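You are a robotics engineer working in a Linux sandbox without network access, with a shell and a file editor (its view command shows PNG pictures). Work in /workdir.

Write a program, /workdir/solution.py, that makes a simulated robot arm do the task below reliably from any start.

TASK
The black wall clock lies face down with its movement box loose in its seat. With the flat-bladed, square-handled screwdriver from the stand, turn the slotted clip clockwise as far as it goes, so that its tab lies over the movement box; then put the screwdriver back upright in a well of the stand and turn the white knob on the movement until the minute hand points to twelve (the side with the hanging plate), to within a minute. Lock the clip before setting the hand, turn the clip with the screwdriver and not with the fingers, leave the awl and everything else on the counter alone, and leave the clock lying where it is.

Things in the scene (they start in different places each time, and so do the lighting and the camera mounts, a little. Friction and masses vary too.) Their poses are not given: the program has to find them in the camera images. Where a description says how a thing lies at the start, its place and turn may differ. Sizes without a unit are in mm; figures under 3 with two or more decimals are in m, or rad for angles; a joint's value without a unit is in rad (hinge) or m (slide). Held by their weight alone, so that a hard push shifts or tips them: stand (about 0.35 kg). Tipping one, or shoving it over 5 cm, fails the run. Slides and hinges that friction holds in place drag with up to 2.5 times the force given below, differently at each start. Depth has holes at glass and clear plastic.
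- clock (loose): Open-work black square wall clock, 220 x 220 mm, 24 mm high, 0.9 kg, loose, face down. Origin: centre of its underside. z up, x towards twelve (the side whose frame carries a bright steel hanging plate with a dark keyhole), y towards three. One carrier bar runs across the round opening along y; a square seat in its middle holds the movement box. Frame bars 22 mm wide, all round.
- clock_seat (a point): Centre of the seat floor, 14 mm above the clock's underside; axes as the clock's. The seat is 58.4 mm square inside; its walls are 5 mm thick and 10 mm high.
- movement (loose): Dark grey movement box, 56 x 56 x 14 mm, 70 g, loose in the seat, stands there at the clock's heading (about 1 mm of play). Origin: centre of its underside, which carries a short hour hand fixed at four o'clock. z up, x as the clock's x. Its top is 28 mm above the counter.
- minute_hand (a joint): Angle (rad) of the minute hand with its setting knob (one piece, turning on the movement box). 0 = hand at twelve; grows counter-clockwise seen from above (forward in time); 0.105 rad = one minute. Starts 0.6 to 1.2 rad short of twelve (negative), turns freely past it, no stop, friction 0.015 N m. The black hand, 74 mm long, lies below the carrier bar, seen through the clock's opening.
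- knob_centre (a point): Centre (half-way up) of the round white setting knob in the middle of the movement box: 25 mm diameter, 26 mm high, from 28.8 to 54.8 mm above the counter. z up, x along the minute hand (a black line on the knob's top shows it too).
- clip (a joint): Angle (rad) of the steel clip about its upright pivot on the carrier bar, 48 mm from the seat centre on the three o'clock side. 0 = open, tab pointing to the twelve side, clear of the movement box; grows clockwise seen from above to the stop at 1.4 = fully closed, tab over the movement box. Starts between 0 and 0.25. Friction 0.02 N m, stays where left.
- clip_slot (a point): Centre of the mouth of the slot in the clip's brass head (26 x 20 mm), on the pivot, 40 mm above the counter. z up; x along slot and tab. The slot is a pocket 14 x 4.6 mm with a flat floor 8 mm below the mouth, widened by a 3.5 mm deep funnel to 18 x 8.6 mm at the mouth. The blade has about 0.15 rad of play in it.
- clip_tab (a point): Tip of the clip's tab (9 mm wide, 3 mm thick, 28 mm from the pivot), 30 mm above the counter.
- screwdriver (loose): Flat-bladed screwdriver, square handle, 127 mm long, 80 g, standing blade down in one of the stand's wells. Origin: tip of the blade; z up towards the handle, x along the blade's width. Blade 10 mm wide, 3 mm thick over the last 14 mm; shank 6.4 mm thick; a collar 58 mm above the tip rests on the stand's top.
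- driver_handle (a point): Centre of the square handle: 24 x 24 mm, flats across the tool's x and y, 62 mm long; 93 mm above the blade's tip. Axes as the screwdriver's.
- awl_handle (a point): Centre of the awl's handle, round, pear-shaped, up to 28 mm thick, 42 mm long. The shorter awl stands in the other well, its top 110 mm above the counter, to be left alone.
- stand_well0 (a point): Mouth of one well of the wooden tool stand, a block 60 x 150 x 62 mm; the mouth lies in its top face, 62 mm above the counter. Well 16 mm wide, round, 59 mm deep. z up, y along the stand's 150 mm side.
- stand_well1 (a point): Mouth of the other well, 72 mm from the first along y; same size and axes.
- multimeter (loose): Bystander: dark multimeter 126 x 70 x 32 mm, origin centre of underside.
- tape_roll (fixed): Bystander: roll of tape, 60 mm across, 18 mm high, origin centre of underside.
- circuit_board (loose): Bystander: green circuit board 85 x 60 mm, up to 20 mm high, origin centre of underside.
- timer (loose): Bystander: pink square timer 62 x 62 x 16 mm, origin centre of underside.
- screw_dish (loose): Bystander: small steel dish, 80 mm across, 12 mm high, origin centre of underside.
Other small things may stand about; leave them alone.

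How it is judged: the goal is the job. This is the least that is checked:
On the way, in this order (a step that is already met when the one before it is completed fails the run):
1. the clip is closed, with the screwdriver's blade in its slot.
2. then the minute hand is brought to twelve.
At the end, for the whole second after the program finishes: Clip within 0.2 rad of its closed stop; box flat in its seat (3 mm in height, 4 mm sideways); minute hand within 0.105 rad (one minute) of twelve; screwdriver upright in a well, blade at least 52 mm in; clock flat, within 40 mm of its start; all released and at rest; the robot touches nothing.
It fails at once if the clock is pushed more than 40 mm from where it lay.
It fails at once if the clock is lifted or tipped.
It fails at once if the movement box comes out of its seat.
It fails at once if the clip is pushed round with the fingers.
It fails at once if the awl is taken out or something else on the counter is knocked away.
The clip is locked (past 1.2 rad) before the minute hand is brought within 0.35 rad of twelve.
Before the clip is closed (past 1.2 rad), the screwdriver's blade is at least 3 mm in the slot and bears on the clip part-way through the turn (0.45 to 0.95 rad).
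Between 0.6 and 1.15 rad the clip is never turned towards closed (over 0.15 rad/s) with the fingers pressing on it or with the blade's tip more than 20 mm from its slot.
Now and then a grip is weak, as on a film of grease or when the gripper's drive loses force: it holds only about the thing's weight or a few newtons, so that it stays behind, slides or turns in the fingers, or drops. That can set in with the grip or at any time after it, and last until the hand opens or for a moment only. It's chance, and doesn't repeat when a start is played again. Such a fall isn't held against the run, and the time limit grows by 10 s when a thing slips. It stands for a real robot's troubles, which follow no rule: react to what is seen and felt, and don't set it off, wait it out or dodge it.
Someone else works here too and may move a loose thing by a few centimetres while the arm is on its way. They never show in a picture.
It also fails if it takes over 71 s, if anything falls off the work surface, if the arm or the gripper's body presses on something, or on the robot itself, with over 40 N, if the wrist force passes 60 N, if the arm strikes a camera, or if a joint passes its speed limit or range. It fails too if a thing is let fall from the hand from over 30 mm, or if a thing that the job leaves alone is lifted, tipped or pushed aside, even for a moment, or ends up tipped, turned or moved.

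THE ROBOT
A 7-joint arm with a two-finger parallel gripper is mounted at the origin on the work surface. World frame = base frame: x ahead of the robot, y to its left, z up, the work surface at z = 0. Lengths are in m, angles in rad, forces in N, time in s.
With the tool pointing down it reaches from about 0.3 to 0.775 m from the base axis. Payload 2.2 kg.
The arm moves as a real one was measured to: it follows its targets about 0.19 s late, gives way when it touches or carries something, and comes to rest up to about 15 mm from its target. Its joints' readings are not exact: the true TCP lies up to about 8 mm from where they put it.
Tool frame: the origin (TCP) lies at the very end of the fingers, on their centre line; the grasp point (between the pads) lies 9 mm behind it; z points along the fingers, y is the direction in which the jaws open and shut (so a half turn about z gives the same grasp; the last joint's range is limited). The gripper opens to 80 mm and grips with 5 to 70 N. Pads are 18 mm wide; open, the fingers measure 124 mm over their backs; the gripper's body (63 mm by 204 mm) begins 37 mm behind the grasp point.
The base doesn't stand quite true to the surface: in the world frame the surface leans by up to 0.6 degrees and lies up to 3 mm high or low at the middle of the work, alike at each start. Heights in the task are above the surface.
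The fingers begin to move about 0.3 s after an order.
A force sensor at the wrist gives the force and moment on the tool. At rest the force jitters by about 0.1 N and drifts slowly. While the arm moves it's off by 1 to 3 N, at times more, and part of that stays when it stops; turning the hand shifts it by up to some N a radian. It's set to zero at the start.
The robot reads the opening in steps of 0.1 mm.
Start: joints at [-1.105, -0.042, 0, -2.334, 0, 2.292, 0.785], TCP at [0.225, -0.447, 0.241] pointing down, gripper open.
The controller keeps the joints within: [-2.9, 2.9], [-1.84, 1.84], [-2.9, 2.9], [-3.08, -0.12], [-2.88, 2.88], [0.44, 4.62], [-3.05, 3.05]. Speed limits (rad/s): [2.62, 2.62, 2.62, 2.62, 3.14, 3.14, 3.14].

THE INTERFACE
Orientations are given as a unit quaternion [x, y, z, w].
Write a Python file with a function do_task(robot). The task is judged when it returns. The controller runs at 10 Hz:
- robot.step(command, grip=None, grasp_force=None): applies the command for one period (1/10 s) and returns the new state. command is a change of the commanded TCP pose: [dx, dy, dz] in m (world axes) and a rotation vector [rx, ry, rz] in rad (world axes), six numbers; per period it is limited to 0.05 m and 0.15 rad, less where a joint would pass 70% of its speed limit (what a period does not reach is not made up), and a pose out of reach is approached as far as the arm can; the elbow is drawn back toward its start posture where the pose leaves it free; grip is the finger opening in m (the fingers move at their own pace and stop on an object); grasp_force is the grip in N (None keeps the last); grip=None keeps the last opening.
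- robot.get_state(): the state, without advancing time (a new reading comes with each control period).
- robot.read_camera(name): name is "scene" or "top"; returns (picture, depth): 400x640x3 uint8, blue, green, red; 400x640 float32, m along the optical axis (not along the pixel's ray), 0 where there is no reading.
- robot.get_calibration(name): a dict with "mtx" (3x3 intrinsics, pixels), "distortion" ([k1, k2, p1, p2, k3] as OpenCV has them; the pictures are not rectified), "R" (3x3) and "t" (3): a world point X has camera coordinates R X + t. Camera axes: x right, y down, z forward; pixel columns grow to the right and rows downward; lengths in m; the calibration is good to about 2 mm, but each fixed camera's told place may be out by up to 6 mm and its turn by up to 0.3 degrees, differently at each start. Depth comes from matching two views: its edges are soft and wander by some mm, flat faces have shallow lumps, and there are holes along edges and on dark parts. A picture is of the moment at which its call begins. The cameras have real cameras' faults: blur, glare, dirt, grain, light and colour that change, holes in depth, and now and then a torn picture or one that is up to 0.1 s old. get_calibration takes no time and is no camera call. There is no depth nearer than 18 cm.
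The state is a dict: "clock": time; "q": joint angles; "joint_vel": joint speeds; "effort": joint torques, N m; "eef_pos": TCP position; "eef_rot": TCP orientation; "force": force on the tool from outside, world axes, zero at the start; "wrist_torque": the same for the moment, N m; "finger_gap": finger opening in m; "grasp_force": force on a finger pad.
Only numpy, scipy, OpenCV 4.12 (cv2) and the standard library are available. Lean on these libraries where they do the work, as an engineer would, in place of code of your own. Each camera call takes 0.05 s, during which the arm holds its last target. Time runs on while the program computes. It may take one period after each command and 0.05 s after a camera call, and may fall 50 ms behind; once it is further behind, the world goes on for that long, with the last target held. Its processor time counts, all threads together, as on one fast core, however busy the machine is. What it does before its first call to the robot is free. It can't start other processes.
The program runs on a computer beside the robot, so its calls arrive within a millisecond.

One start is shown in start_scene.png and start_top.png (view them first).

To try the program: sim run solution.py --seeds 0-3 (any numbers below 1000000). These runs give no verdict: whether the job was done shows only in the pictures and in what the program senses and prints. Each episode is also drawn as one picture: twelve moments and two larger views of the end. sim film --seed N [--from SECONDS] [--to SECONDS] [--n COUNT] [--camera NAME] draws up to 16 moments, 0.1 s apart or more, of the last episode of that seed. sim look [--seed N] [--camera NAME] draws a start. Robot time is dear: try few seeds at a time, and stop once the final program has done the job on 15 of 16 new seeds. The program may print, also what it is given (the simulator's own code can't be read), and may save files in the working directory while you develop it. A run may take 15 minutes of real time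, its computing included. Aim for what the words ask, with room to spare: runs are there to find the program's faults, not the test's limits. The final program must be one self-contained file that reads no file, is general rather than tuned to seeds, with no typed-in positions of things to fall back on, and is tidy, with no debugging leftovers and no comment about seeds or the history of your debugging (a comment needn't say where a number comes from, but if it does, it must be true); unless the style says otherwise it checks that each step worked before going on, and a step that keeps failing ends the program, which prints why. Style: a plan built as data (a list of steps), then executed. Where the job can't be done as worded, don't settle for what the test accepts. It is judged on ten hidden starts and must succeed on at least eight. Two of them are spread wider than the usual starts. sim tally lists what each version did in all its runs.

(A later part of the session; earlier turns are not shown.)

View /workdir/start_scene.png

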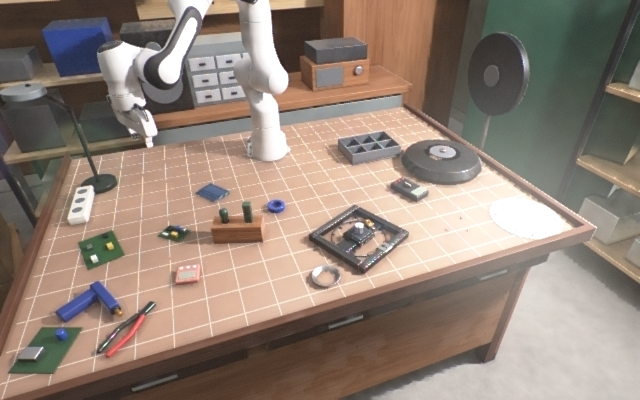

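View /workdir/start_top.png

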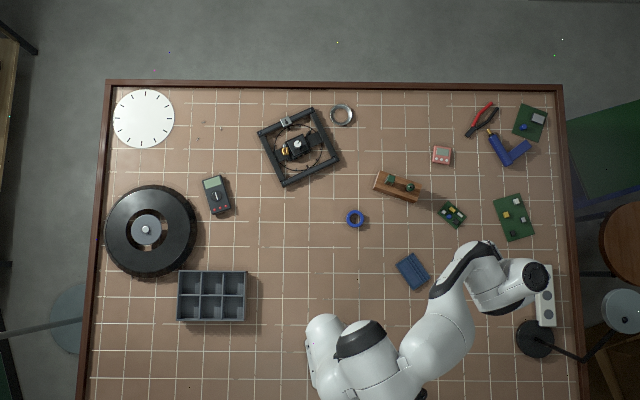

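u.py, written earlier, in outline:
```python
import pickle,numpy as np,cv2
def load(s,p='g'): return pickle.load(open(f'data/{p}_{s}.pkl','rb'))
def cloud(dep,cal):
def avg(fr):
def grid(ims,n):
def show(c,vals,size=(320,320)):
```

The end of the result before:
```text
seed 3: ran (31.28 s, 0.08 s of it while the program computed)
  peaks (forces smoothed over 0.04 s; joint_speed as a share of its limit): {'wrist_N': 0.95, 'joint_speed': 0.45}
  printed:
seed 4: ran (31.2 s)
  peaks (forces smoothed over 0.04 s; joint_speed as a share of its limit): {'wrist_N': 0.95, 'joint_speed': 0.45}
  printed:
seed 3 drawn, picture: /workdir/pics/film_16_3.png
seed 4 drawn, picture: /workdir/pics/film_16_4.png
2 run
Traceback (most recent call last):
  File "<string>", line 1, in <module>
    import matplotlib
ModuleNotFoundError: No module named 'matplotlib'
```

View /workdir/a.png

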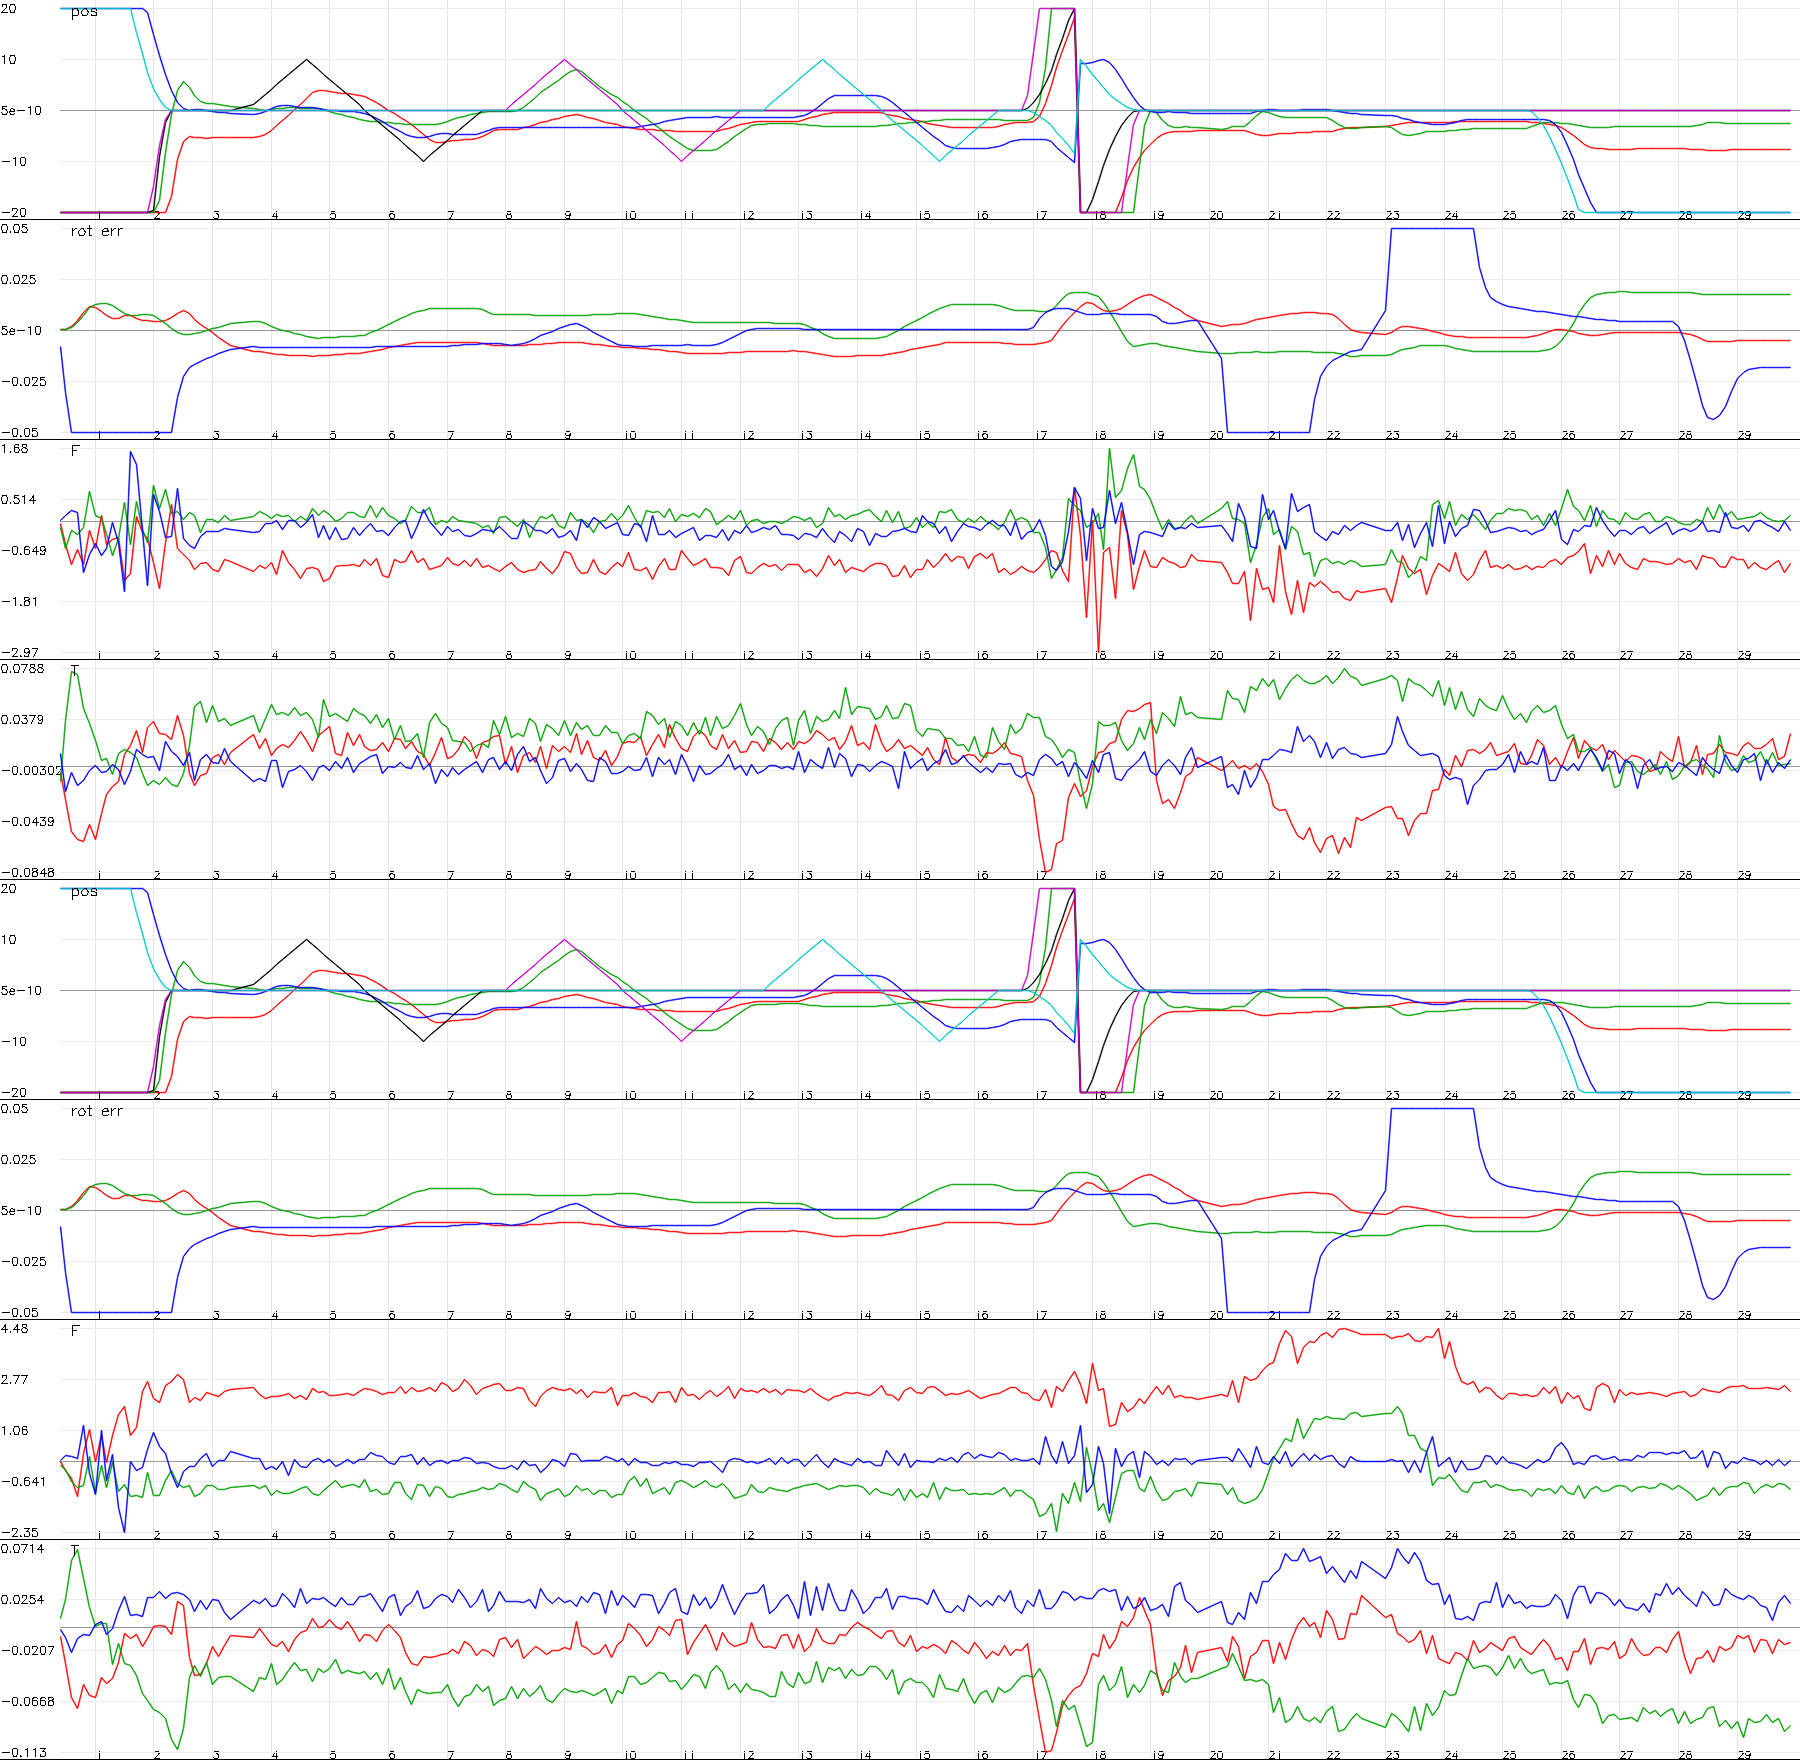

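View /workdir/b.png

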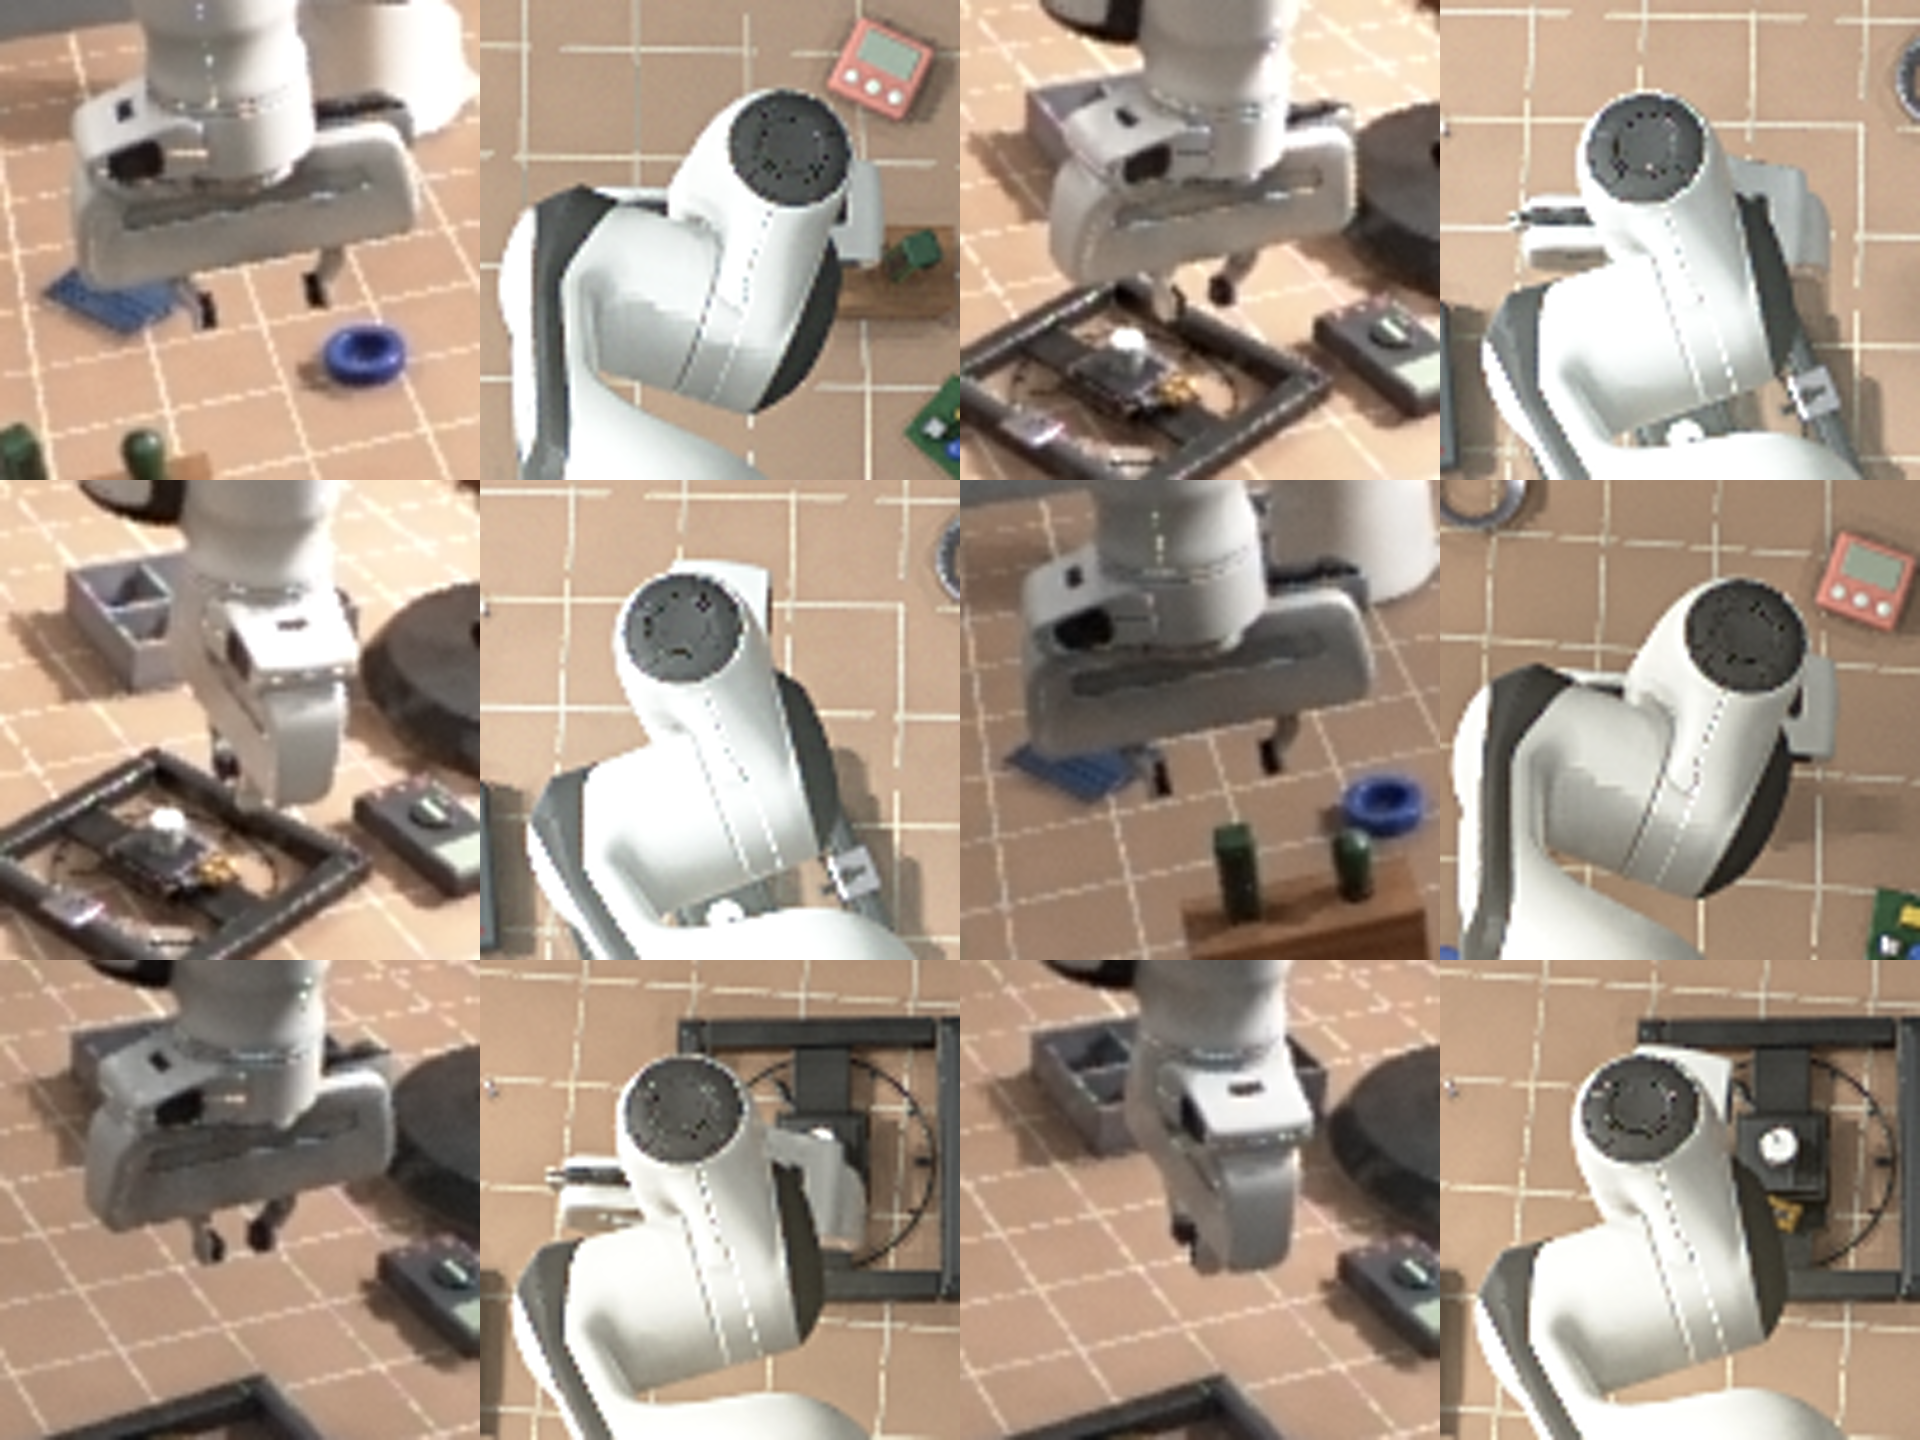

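```bash
cd /workdir; cat > kin.py <<'E'
import numpy as np
from scipy.spatial.transform import Rotation as Ro
DH=[(0,.333,0),(0,0,-1),(0,.316,1),(.0825,0,1),(-.0825,.384,-1),(0,0,1),(.088,0,1)]
def frames(q):
    T=np.eye(4);o=[]
    for (a,d,k),t in zip(DH,q):
        ca,sa=1-abs(k),k;c,s=np.cos(t),np.sin(t)
        T=T@np.array([[c,-s,0,a],[s*ca,c*ca,-sa,-d*sa],[s*sa,c*sa,ca,d*ca],[0,0,0,1]]);o.append(T)
    return np.array(o)
RZ=Ro.from_euler('z',-np.pi/4).as_matrix()
def fk(q,L=.107+.1124):
    F=frames(q);p=F[-1,:3,3]+L*F[-1,:3,2]
    J=np.r_[np.cross(F[:,:3,2],p-F[:,:3,3]).T,F[:,:3,2].T]
    return p,F[-1,:3,:3]@RZ,J
E
cat > v4.py <<'E'
from u import *
from kin import *
np.set_printoptions(suppress=True,linewidth=200,precision=4)
L,P,C=load(3,'e'); g=lambda k:np.array([l[2][k] for l in L]); t=g('clock'); q=g('q')
for i in(0,50,200): p,R,J=fk(q[i]); print(p-g('eef_pos')[i],(Ro.from_matrix(R).inv()*Ro.from_quat(g('eef_rot')[i])).as_rotvec())
E=[]
for l in L:
    p,R,J=fk(l[2]['q']); E.append(np.linalg.pinv(J)@np.r_[l[0]-l[2]['eef_pos'],(Ro.from_quat(l[1])*Ro.from_quat(l[2]['eef_rot']).inv()).as_rotvec()])
E=np.array(E); v=g('joint_vel')
cv2.imwrite('a.png',plot(t,[('j%d err(mrad), vel/5'%(j+1),np.clip(np.c_[E[:,j]*1e3,v[:,j]*200],-30,30)) for j in range(7)]+[('q3,q5',q[:,[2,4]])],H=210))
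E
python3 v4.py; which gcc cc
```

View /workdir/a.png

```text
[-0.      0.     -0.0002] [0. 0. 0.]
[ 0.     -0.     -0.0002] [0. 0. 0.]
[ 0.      0.     -0.0002] [0. 0. 0.]
which: no gcc in (/usr/local/sbin:/usr/local/bin:/usr/sbin:/usr/bin:/sbin:/bin)
which: no cc in (/usr/local/sbin:/usr/local/bin:/usr/sbin:/usr/bin:/sbin:/bin)
```

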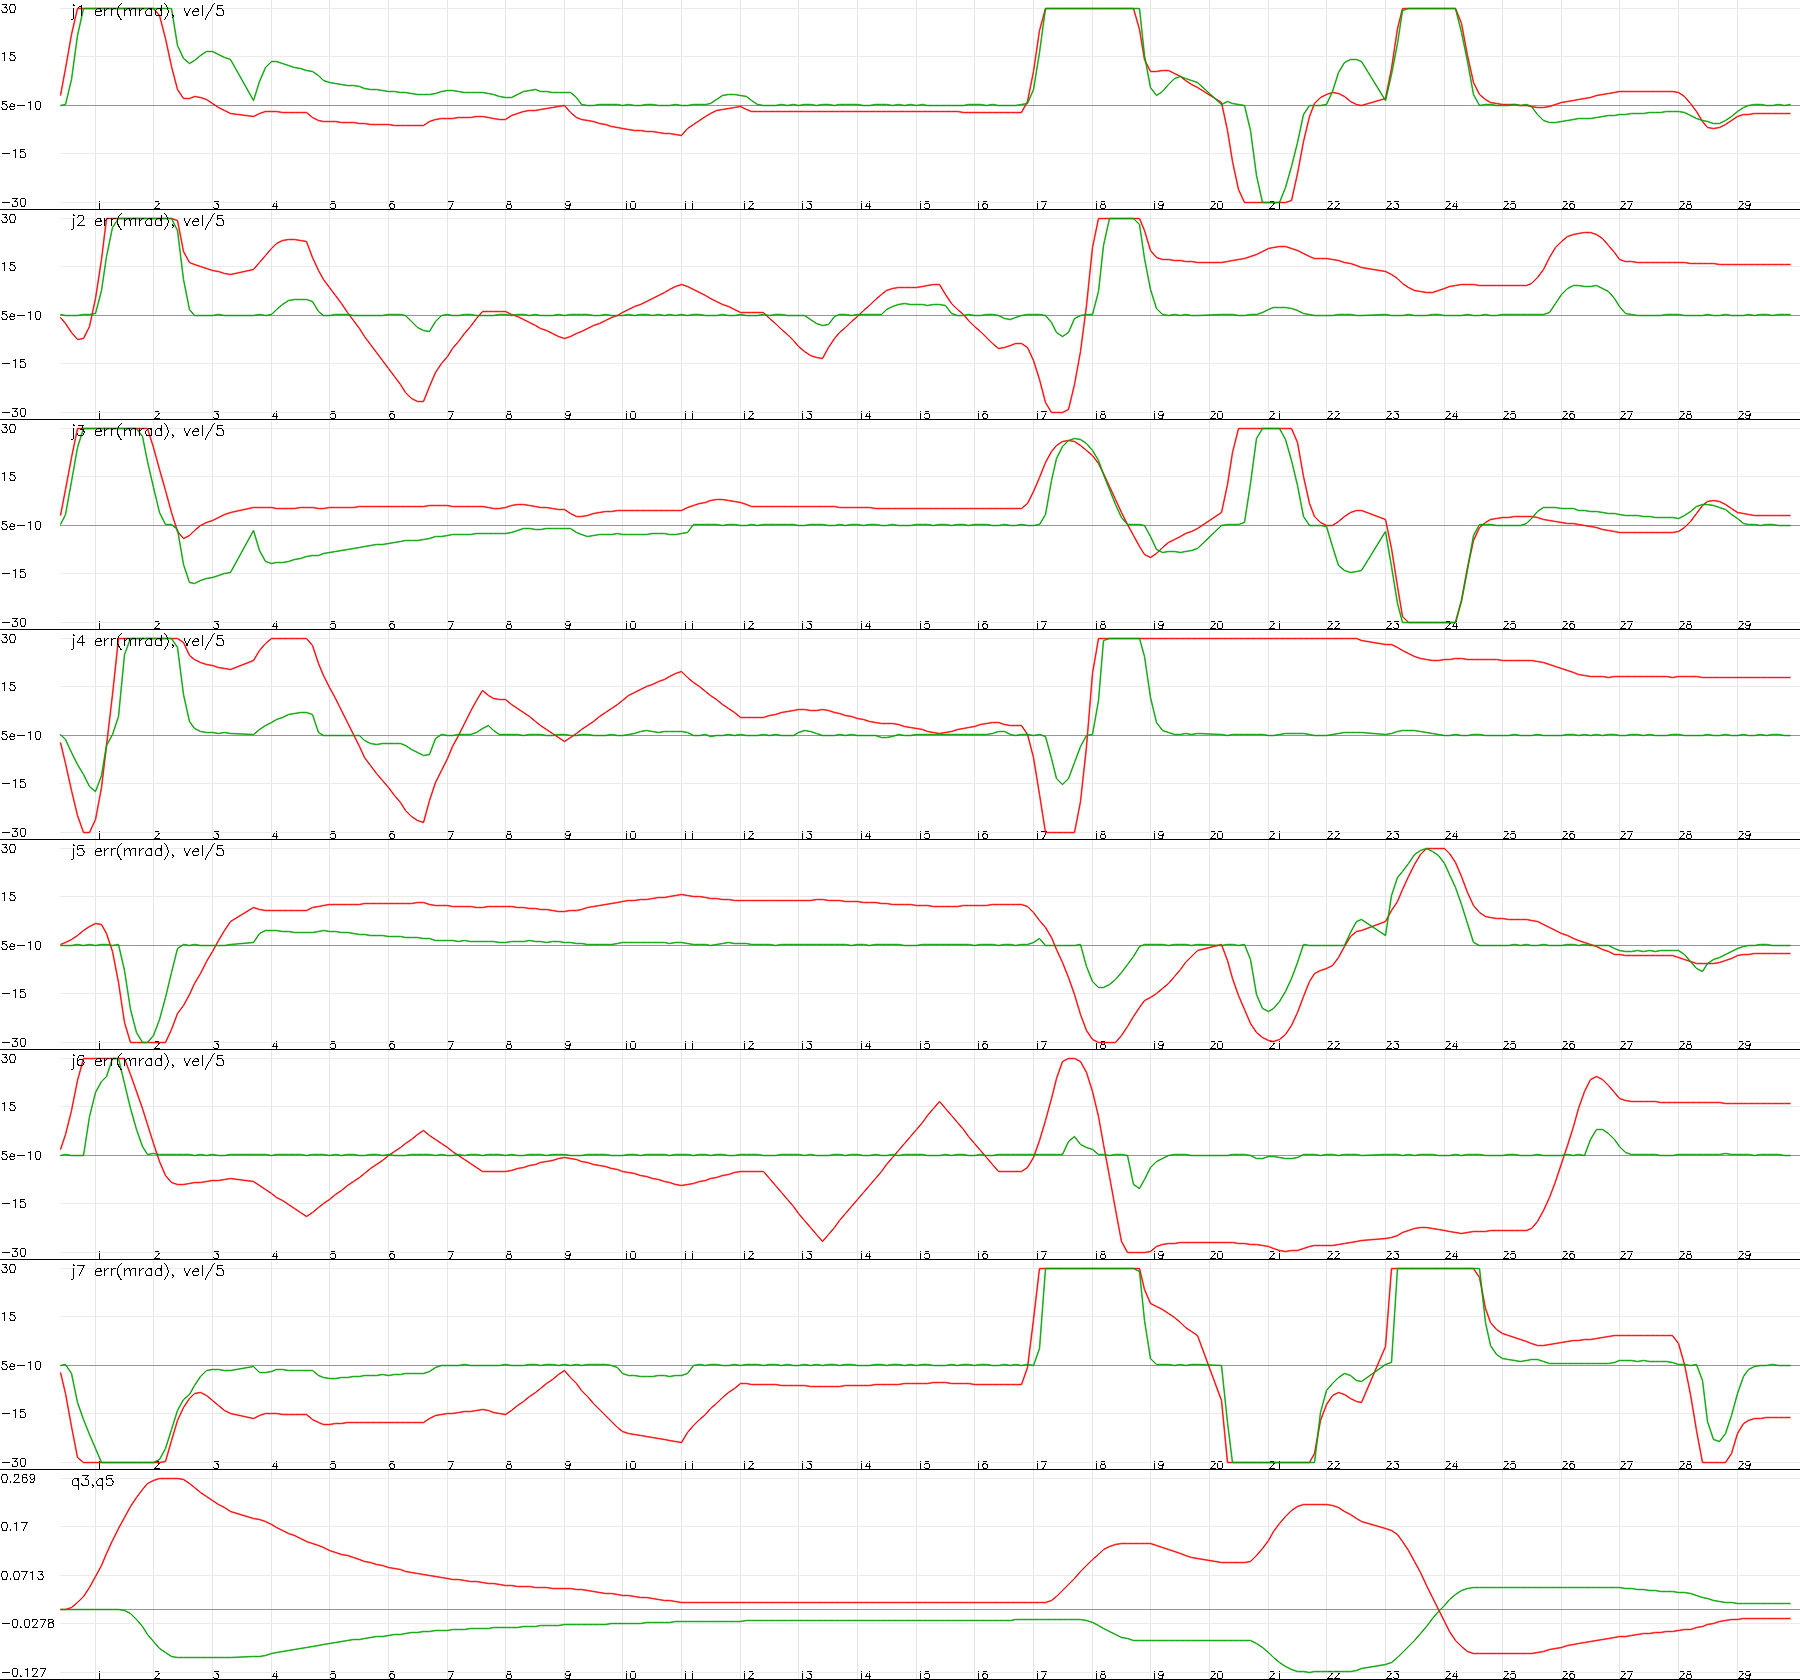

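```bash
cd /workdir; sed -i 's/L=.107+.1124/L=.2192/' kin.py; cat > sur.py <<'E'
from kin import *
Q0=np.array([-1.105,-0.042,0,-2.334,0,2.292,0.785])
m=np.array([4.97,.65,3.23,3.59,1.23,1.67,1.6]);com=np.array([[0,0,-.05],[0,-.03,0],[.028,.039,-.066],[-.053,.104,.027],[-.012,.041,-.038],[.06,-.014,-.01],[0,0,.11]])
def mass(q):
    F=frames(q);c=F[:,:3,3]+np.einsum('nij,nj->ni',F[:,:3,:3],com)
    Jv=np.cross(F[None,:,:3,2],c[:,None]-F[None,:,:3,3])*np.tri(7)[...,None]
    return np.einsum('n,nik,njk->ij',m,Jv,Jv)
P0=np.r_[750,15,[40,30,50,25,35,25,10],37,2,[4,6,5,5,3,2,1],[.6,1.2,.6,1.2,.5,.5,.3],.15,.03]
class Sur:
    def __init__(s,P,n=5):
        s.P=P;s.q=Q0.copy();s.qc=Q0.copy();s.v=np.zeros(7);s.t=0;s.n=n;s.ext=lambda p,R:np.zeros(6);s.f=np.zeros(6)
    def get_state(s):
        p,R,J=fk(s.q);return dict(clock=s.t,q=s.q.copy(),joint_vel=s.v.copy(),eef_pos=p,eef_rot=Ro.from_matrix(R).as_quat(),force=s.f[:3],wrist_torque=np.zeros(3),finger_gap=.024,grasp_force=0)
    def step(s,d,grip=None,grasp_force=None):
        P=s.P;d=np.array(d,float);p,R,J=fk(s.qc);pt=p+d[:3];Rt=Ro.from_rotvec(d[3:]).as_matrix()@R;old=s.qc.copy()
        s.qc=s.qc+(np.eye(7)-np.linalg.pinv(J)@J)@(Q0-s.qc)*P[26]*0+(np.eye(7)-np.linalg.pinv(J)@J)@((Q0-s.qc)*[0,0,2,0,0,0,0])*P[26]
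        for _ in range(2):
            p,R,J=fk(s.qc);s.qc=s.qc+np.linalg.pinv(J)@np.r_[pt-p,Ro.from_matrix(Rt@R.T).as_rotvec()]
        p,R,J=fk(s.q);M=mass(s.q)+P[25]*np.eye(7);q0=s.q.copy()
        K=J.T*np.repeat(P[:2],3)@J+np.diag(P[2:9]);D=J.T*np.repeat(P[9:11],3)@J+np.diag(P[11:18]);h=.1/s.n
        A=M+h*D+h*h*K*.5;fr=P[18:25]*h;Al=A.tolist()
        for k in range(s.n):
            qc=old+(s.qc-old)*(k+.5)/s.n; s.f=s.ext(p+J[:3]@(s.q-q0),R)
            b=(M@s.v+h*K@(qc-s.q)+h*J.T@s.f).tolist();v=s.v.tolist()
            for it in range(14):
                for i in range(7):
                    a=Al[i];r=b[i]-(a[0]*v[0]+a[1]*v[1]+a[2]*v[2]+a[3]*v[3]+a[4]*v[4]+a[5]*v[5]+a[6]*v[6])+a[i]*v[i];f=float(fr[i])
                    v[i]=(r-f if r>f else r+f if r<-f else 0)/a[i]
            s.v=np.array(v);s.q=s.q+h*s.v
        s.t+=.1;return s.get_state()
E
cat > fs.py <<'E'
from u import *
from sur import *
from scipy.optimize import least_squares
from multiprocessing import Pool
np.set_printoptions(suppress=True,linewidth=200,precision=3)
L,P,C=load(3,'e'); g=lambda k:np.array([l[2][k] for l in L]); s0=P[0][0]
cp=np.array([s0['eef_pos']]+[l[0] for l in L]);cr=Ro.from_quat([s0['eef_rot']]+[l[1] for l in L])
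U=np.c_[np.diff(cp,axis=0),(cr[1:]*cr[:-1].inv()).as_rotvec()]
def run(x):
    r=Sur(P0*np.exp(x));return [r.step(u) for u in U]
def res(x):
    S=run(x);e=np.array([s['eef_pos'] for s in S])-g('eef_pos');r=(Ro.from_quat([s['eef_rot'] for s in S])*Ro.from_quat(g('eef_rot')).inv()).as_rotvec()
    e=np.r_[e.ravel()*1e3,r.ravel()*300,(np.array([s['q'] for s in S])-g('q'))[:,2]*30]
    return np.r_[e/(1+e*e)**.25,x*2]
if __name__=='__main__':
    pool=Pool(4)
    def jac(x):
        R=np.array(pool.map(res,[x]+list(x+.03*np.eye(len(x)))));return (R[1:]-R[0]).T/.03
    r=least_squares(res,np.zeros(len(P0)),jac,max_nfev=20,verbose=1);Pf=P0*np.exp(r.x);print(Pf);np.save('P.npy',Pf)
    S=run(r.x);p=np.array([s['eef_pos'] for s in S]);print(np.median(abs(p-g('eef_pos')),0)*1e3,np.std(p-g('eef_pos'),0)*1e3)
E
time OPENBLAS_NUM_THREADS=1 python3 fs.py
```

```text
The maximum number of function evaluations is exceeded.
Function evaluations 20, initial cost 2.4521e+03, final cost 6.8817e+02, first-order optimality 1.52e+02.
[449.5    16.559  51.748  96.988  59.044  55.198  79.709 108.308  11.685  66.533   3.361   9.824  19.609   9.171  15.829   7.969  13.448   2.046   1.13    1.53    0.799   2.347   1.695   3.036
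   0.415   0.354   0.05 ]
[0.497 0.48  1.965] [1.654 1.193 1.398]

real	0m40.326s
user	2m5.855s
sys	0m0.239s
```

```bash
cd /workdir; python3 - <<'E'
s=open('sur.py').read()
s=s.replace(".15,.03]",".15,.05,.107,.5,1,1,1]")
s=s.replace("K=J.T*np.repeat(P[:2],3)@J+np.diag(P[2:9]);D=J.T*np.repeat(P[9:11],3)@J+","Jf=fk(s.q,P[27])[2];K=Jf.T*np.repeat(P[:2],3)@Jf+np.diag(P[2:9]);D=Jf.T*np.repeat(P[9:11],3)@Jf+")
s=s.replace("(k+.5)/s.n;","min(1,(k+.5)/s.n/(2*P[28]));").replace("+h*J.T@s.f)","+h*J.T@s.f+h*np.log([1,P[29],1,P[30],1,P[31],1]))")
s=s.replace("s.q=Q0.copy();","s.q=Q0+[0,-.0008,0,-.0028,0,.0004,.0004];")
open('sur.py','w').write(s)
E
cat >> fs.py <<'E'
    t=g('clock');ref=np.where((cp[1:,1]<0)[:,None],[.55,-.2,.17],[.6,.2,.15])
    cv2.imwrite('a.png',plot(t,[('xyz'[k],np.clip((np.c_[g('eef_pos')[:,k],p[:,k],cp[1:,k]]-ref[:,k:k+1])*1e3,-15,15)) for k in range(3)]+[('q3',np.c_[g('q')[:,2],[s['q'][2] for s in S]])]))
E
sed -i 's/max_nfev=20/max_nfev=40/' fs.py; time OPENBLAS_NUM_THREADS=1 python3 fs.py
```

View /workdir/a.png

```text
`xtol` termination condition is satisfied.
Function evaluations 21, initial cost 2.1791e+03, final cost 1.2067e+02, first-order optimality 1.49e+02.
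[383.476  16.475  26.472  23.346  43.544  21.896  36.702  22.931   9.495  46.077   2.667   4.785   5.496   4.98    5.634   3.53    2.093   1.259   0.544   1.002   0.674   0.651   0.809   0.759
   0.368   0.129   0.05    0.114   2.541   2.202   0.445   0.832]
[0.147 0.173 0.132] [0.272 0.401 0.19 ]

real	0m50.053s
user	2m43.468s
sys	0m0.252s
```

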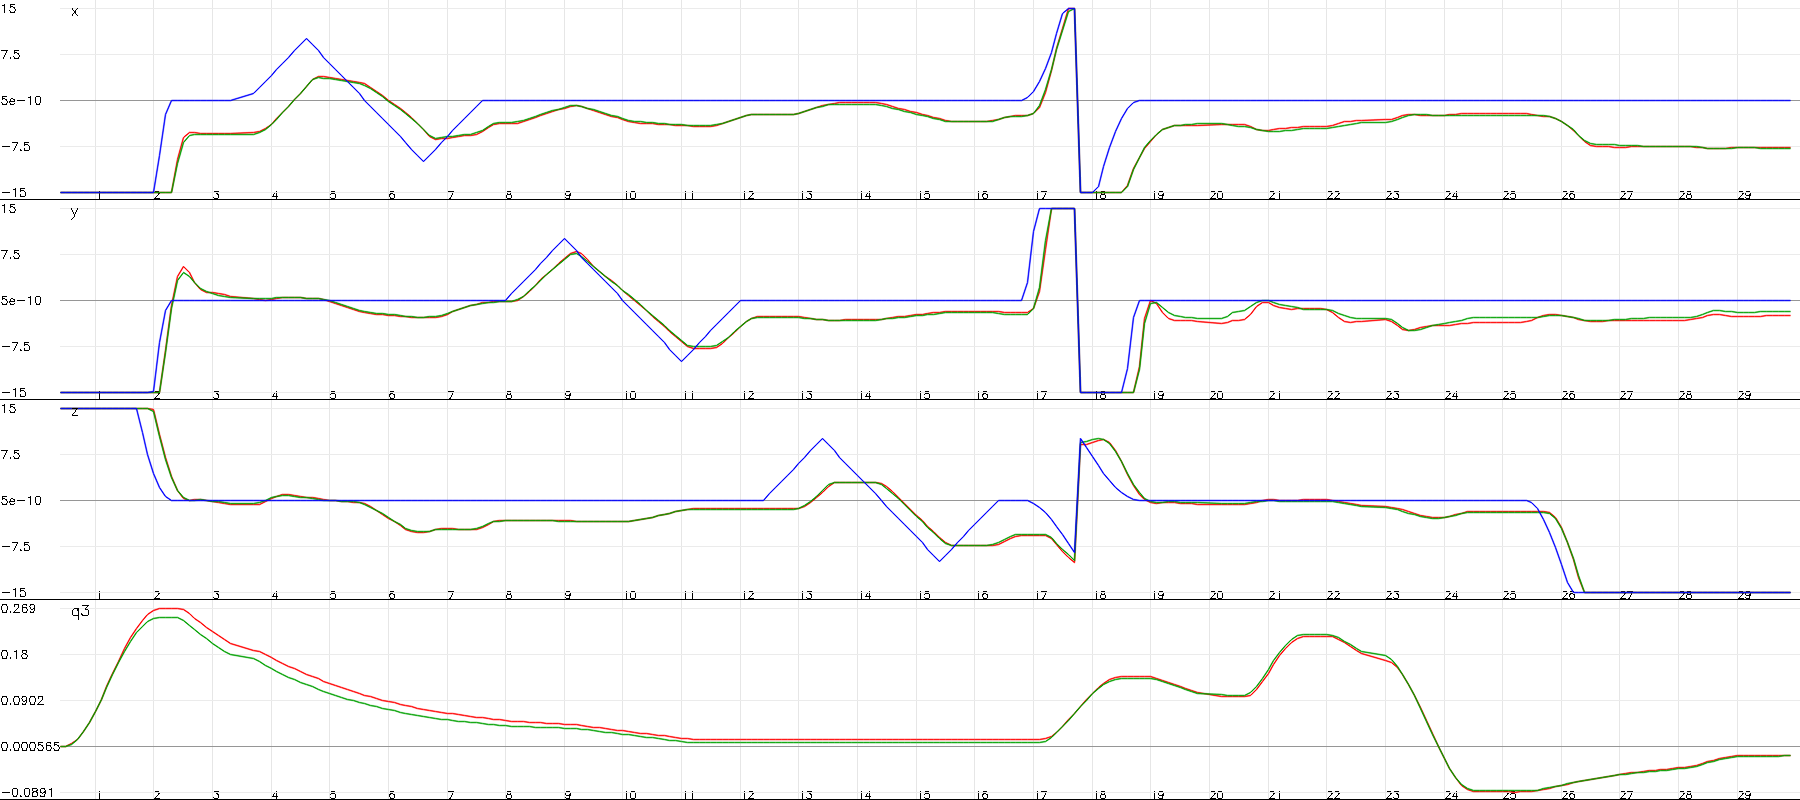

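```bash
cd /workdir; cat > tune.py <<'E'
from sur import *
from u import plot,cv2
from multiprocessing import Pool
import sys
np.set_printoptions(suppress=True,linewidth=200,precision=3)
Pf=np.load('P.npy'); mode=int(sys.argv[1])
def path(rng,p,yaw):
    o=[]
    def go(q,y,n,w,lin=False,wt=(0,0,0)):
        nonlocal p,yaw
        u=np.linspace(0,1,n+1)[1:]
        if not lin:u=u**3*(10-15*u+6*u*u)
        for f in u:o.append((p+(q-p)*f,yaw+(y-yaw)*f,wt))
        p,yaw=q,y
        for i in range(w):o.append((p,yaw,(1,1,.3) if i>=3 else wt))
    for y in(-.25,.2):
        go(np.array([rng.uniform(.45,.72),y+rng.uniform(-.1,.1),.08]),rng.uniform(-.6,.6),24,7)
        go(p+np.r_[rng.normal(0,.004,2),-.015],yaw,5,6)
        go(p+[0,0,-.025],yaw,10,5,True,(1,1,.1))
        go(p,yaw-1.2,16,5,wt=(.5,.5,.2))
        go(p+[0,0,.05],yaw,10,3,wt=(.5,.5,0))
    return o
X0=np.array([.25,.3,.3,.7,.1,.5,.5,2,.1,.3,.3])
def run(a):
    x,seed=a; ki,kp,sm,se,kr,ff,g,eps,lag,kd,gr=X0*np.exp(x); rng=np.random.default_rng(seed)
    P=Pf.copy();P[18:25]*=rng.uniform(.85,1.15,7);r=Sur(P);s=r.get_state();tip=np.array([0,0,.1*(seed%3>0)])
    cp,cR=s['eef_pos'],Ro.from_quat(s['eef_rot']);p0=cp+cR.apply(tip);H=[(p0,-1.105)]*4;I=np.zeros(6);E=[];W=[];U=[];ep=np.zeros(6)
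    for p,yaw,w in path(rng,p0,-1.105):
        R=Ro.from_quat(s['eef_rot']);m=s['eef_pos']+R.apply(tip)
        k=np.array([lag,1-lag*1.0,0])
        due=sum(H[-1-i][0]*k[i] for i in range(3))*.5+H[-3][0]*.5; dy=(H[-2][1]+H[-3][1])/2
        e=np.r_[due-m,(Ro.from_euler('xz',[np.pi,dy])*R.inv()).as_rotvec()];E.append(e[:3]*1e3);W.append(w)
        vel=np.r_[p-H[-1][0],0,0,yaw-H[-1][1]];sp=np.linalg.norm(H[-1][0]-H[-4][0])/3;calm=1/(1+(sp/.006)**2)
        I[:3]+=calm*(ki*e[:3]+sm*1e-3*np.tanh(e[:3]/se*1e3));I[3:]+=calm*kr*e[3:].clip(-.02,.02)
        u=I.copy();u[:3]+=calm*(kp*e[:3]+kd*(e-ep)[:3]);ep=e
        if mode:
            J=fk(s['q'])[2];Jf=fk(s['q'],.107)[2];Jt=fk(s['q'],.2192+tip[2])[2];K=Jf.T*np.repeat(Pf[:2],3)@Jf+np.diag(Pf[2:9])
            dq=np.linalg.pinv(Jt)@(vel+g*e*[1,1,1,gr,gr,gr]); u+=Jt@np.linalg.solve(K,ff*Pf[18:25]*np.tanh(dq/eps*1e3)*([0,1,0,1,0,1,0] if mode==2 else 1))
        U.append(u[:3]*1e3)
        nR=Ro.from_rotvec(u[3:])*Ro.from_euler('xz',[np.pi,yaw]);n=p+u[:3]-nR.apply(tip)
        s=r.step(np.r_[n-cp,(nR*cR.inv()).as_rotvec()]);cp,cR=n,nR;H.append((p,yaw))
    return np.array(E),np.array(W),np.array(U)
def cost(a):
    E,W,U=run(a);return np.sqrt(((E*W)**2).sum()/(W**2).sum())+.1*np.abs(np.diff(U,axis=0)).mean()
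if __name__=='__main__':
    pool=Pool(4);mu=np.zeros(len(X0));sd=mu+.6;rng=np.random.default_rng(0)
    for it in range(9):
        X=mu+sd*rng.normal(size=(28,len(mu)));c=np.array(pool.map(cost,[(x,it*3+k) for x in X for k in range(3)])).reshape(-1,3).mean(1)
        el=X[np.argsort(c)[:7]];mu=el.mean(0);sd=.5*sd+.5*el.std(0)
    print(mode,X0*np.exp(mu),np.mean(pool.map(cost,[(mu,100+k) for k in range(8)])))
    o=[]
    for k in(100,101):
        E,W,U=run((mu,k));o+=[('e',np.c_[E.clip(-4,4),W[:,0]])]
    cv2.imwrite(f't{mode}.png',plot(np.arange(len(E))*.1,o))
E
for m in 0 1 2; do OPENBLAS_NUM_THREADS=1 python3 tune.py $m 2>&1 | tail -3; done; python3 -c "
import cv2,numpy as np;cv2.imwrite('a.png',np.vstack([cv2.imread(f't{i}.png') for i in range(3)]))"
```

View /workdir/a.png

```text
0 [0.275 0.713 0.197 0.555 0.247 0.534 1.173 3.045 0.068 0.758 0.204] 1.0863495812907085
1 [0.119 0.303 0.081 0.218 0.078 1.135 0.466 3.506 0.092 1.085 0.238] 0.6836060179223039
2 [0.112 0.444 0.132 0.2   0.079 0.963 0.917 1.446 0.089 1.159 0.432] 0.6530649756273028
```

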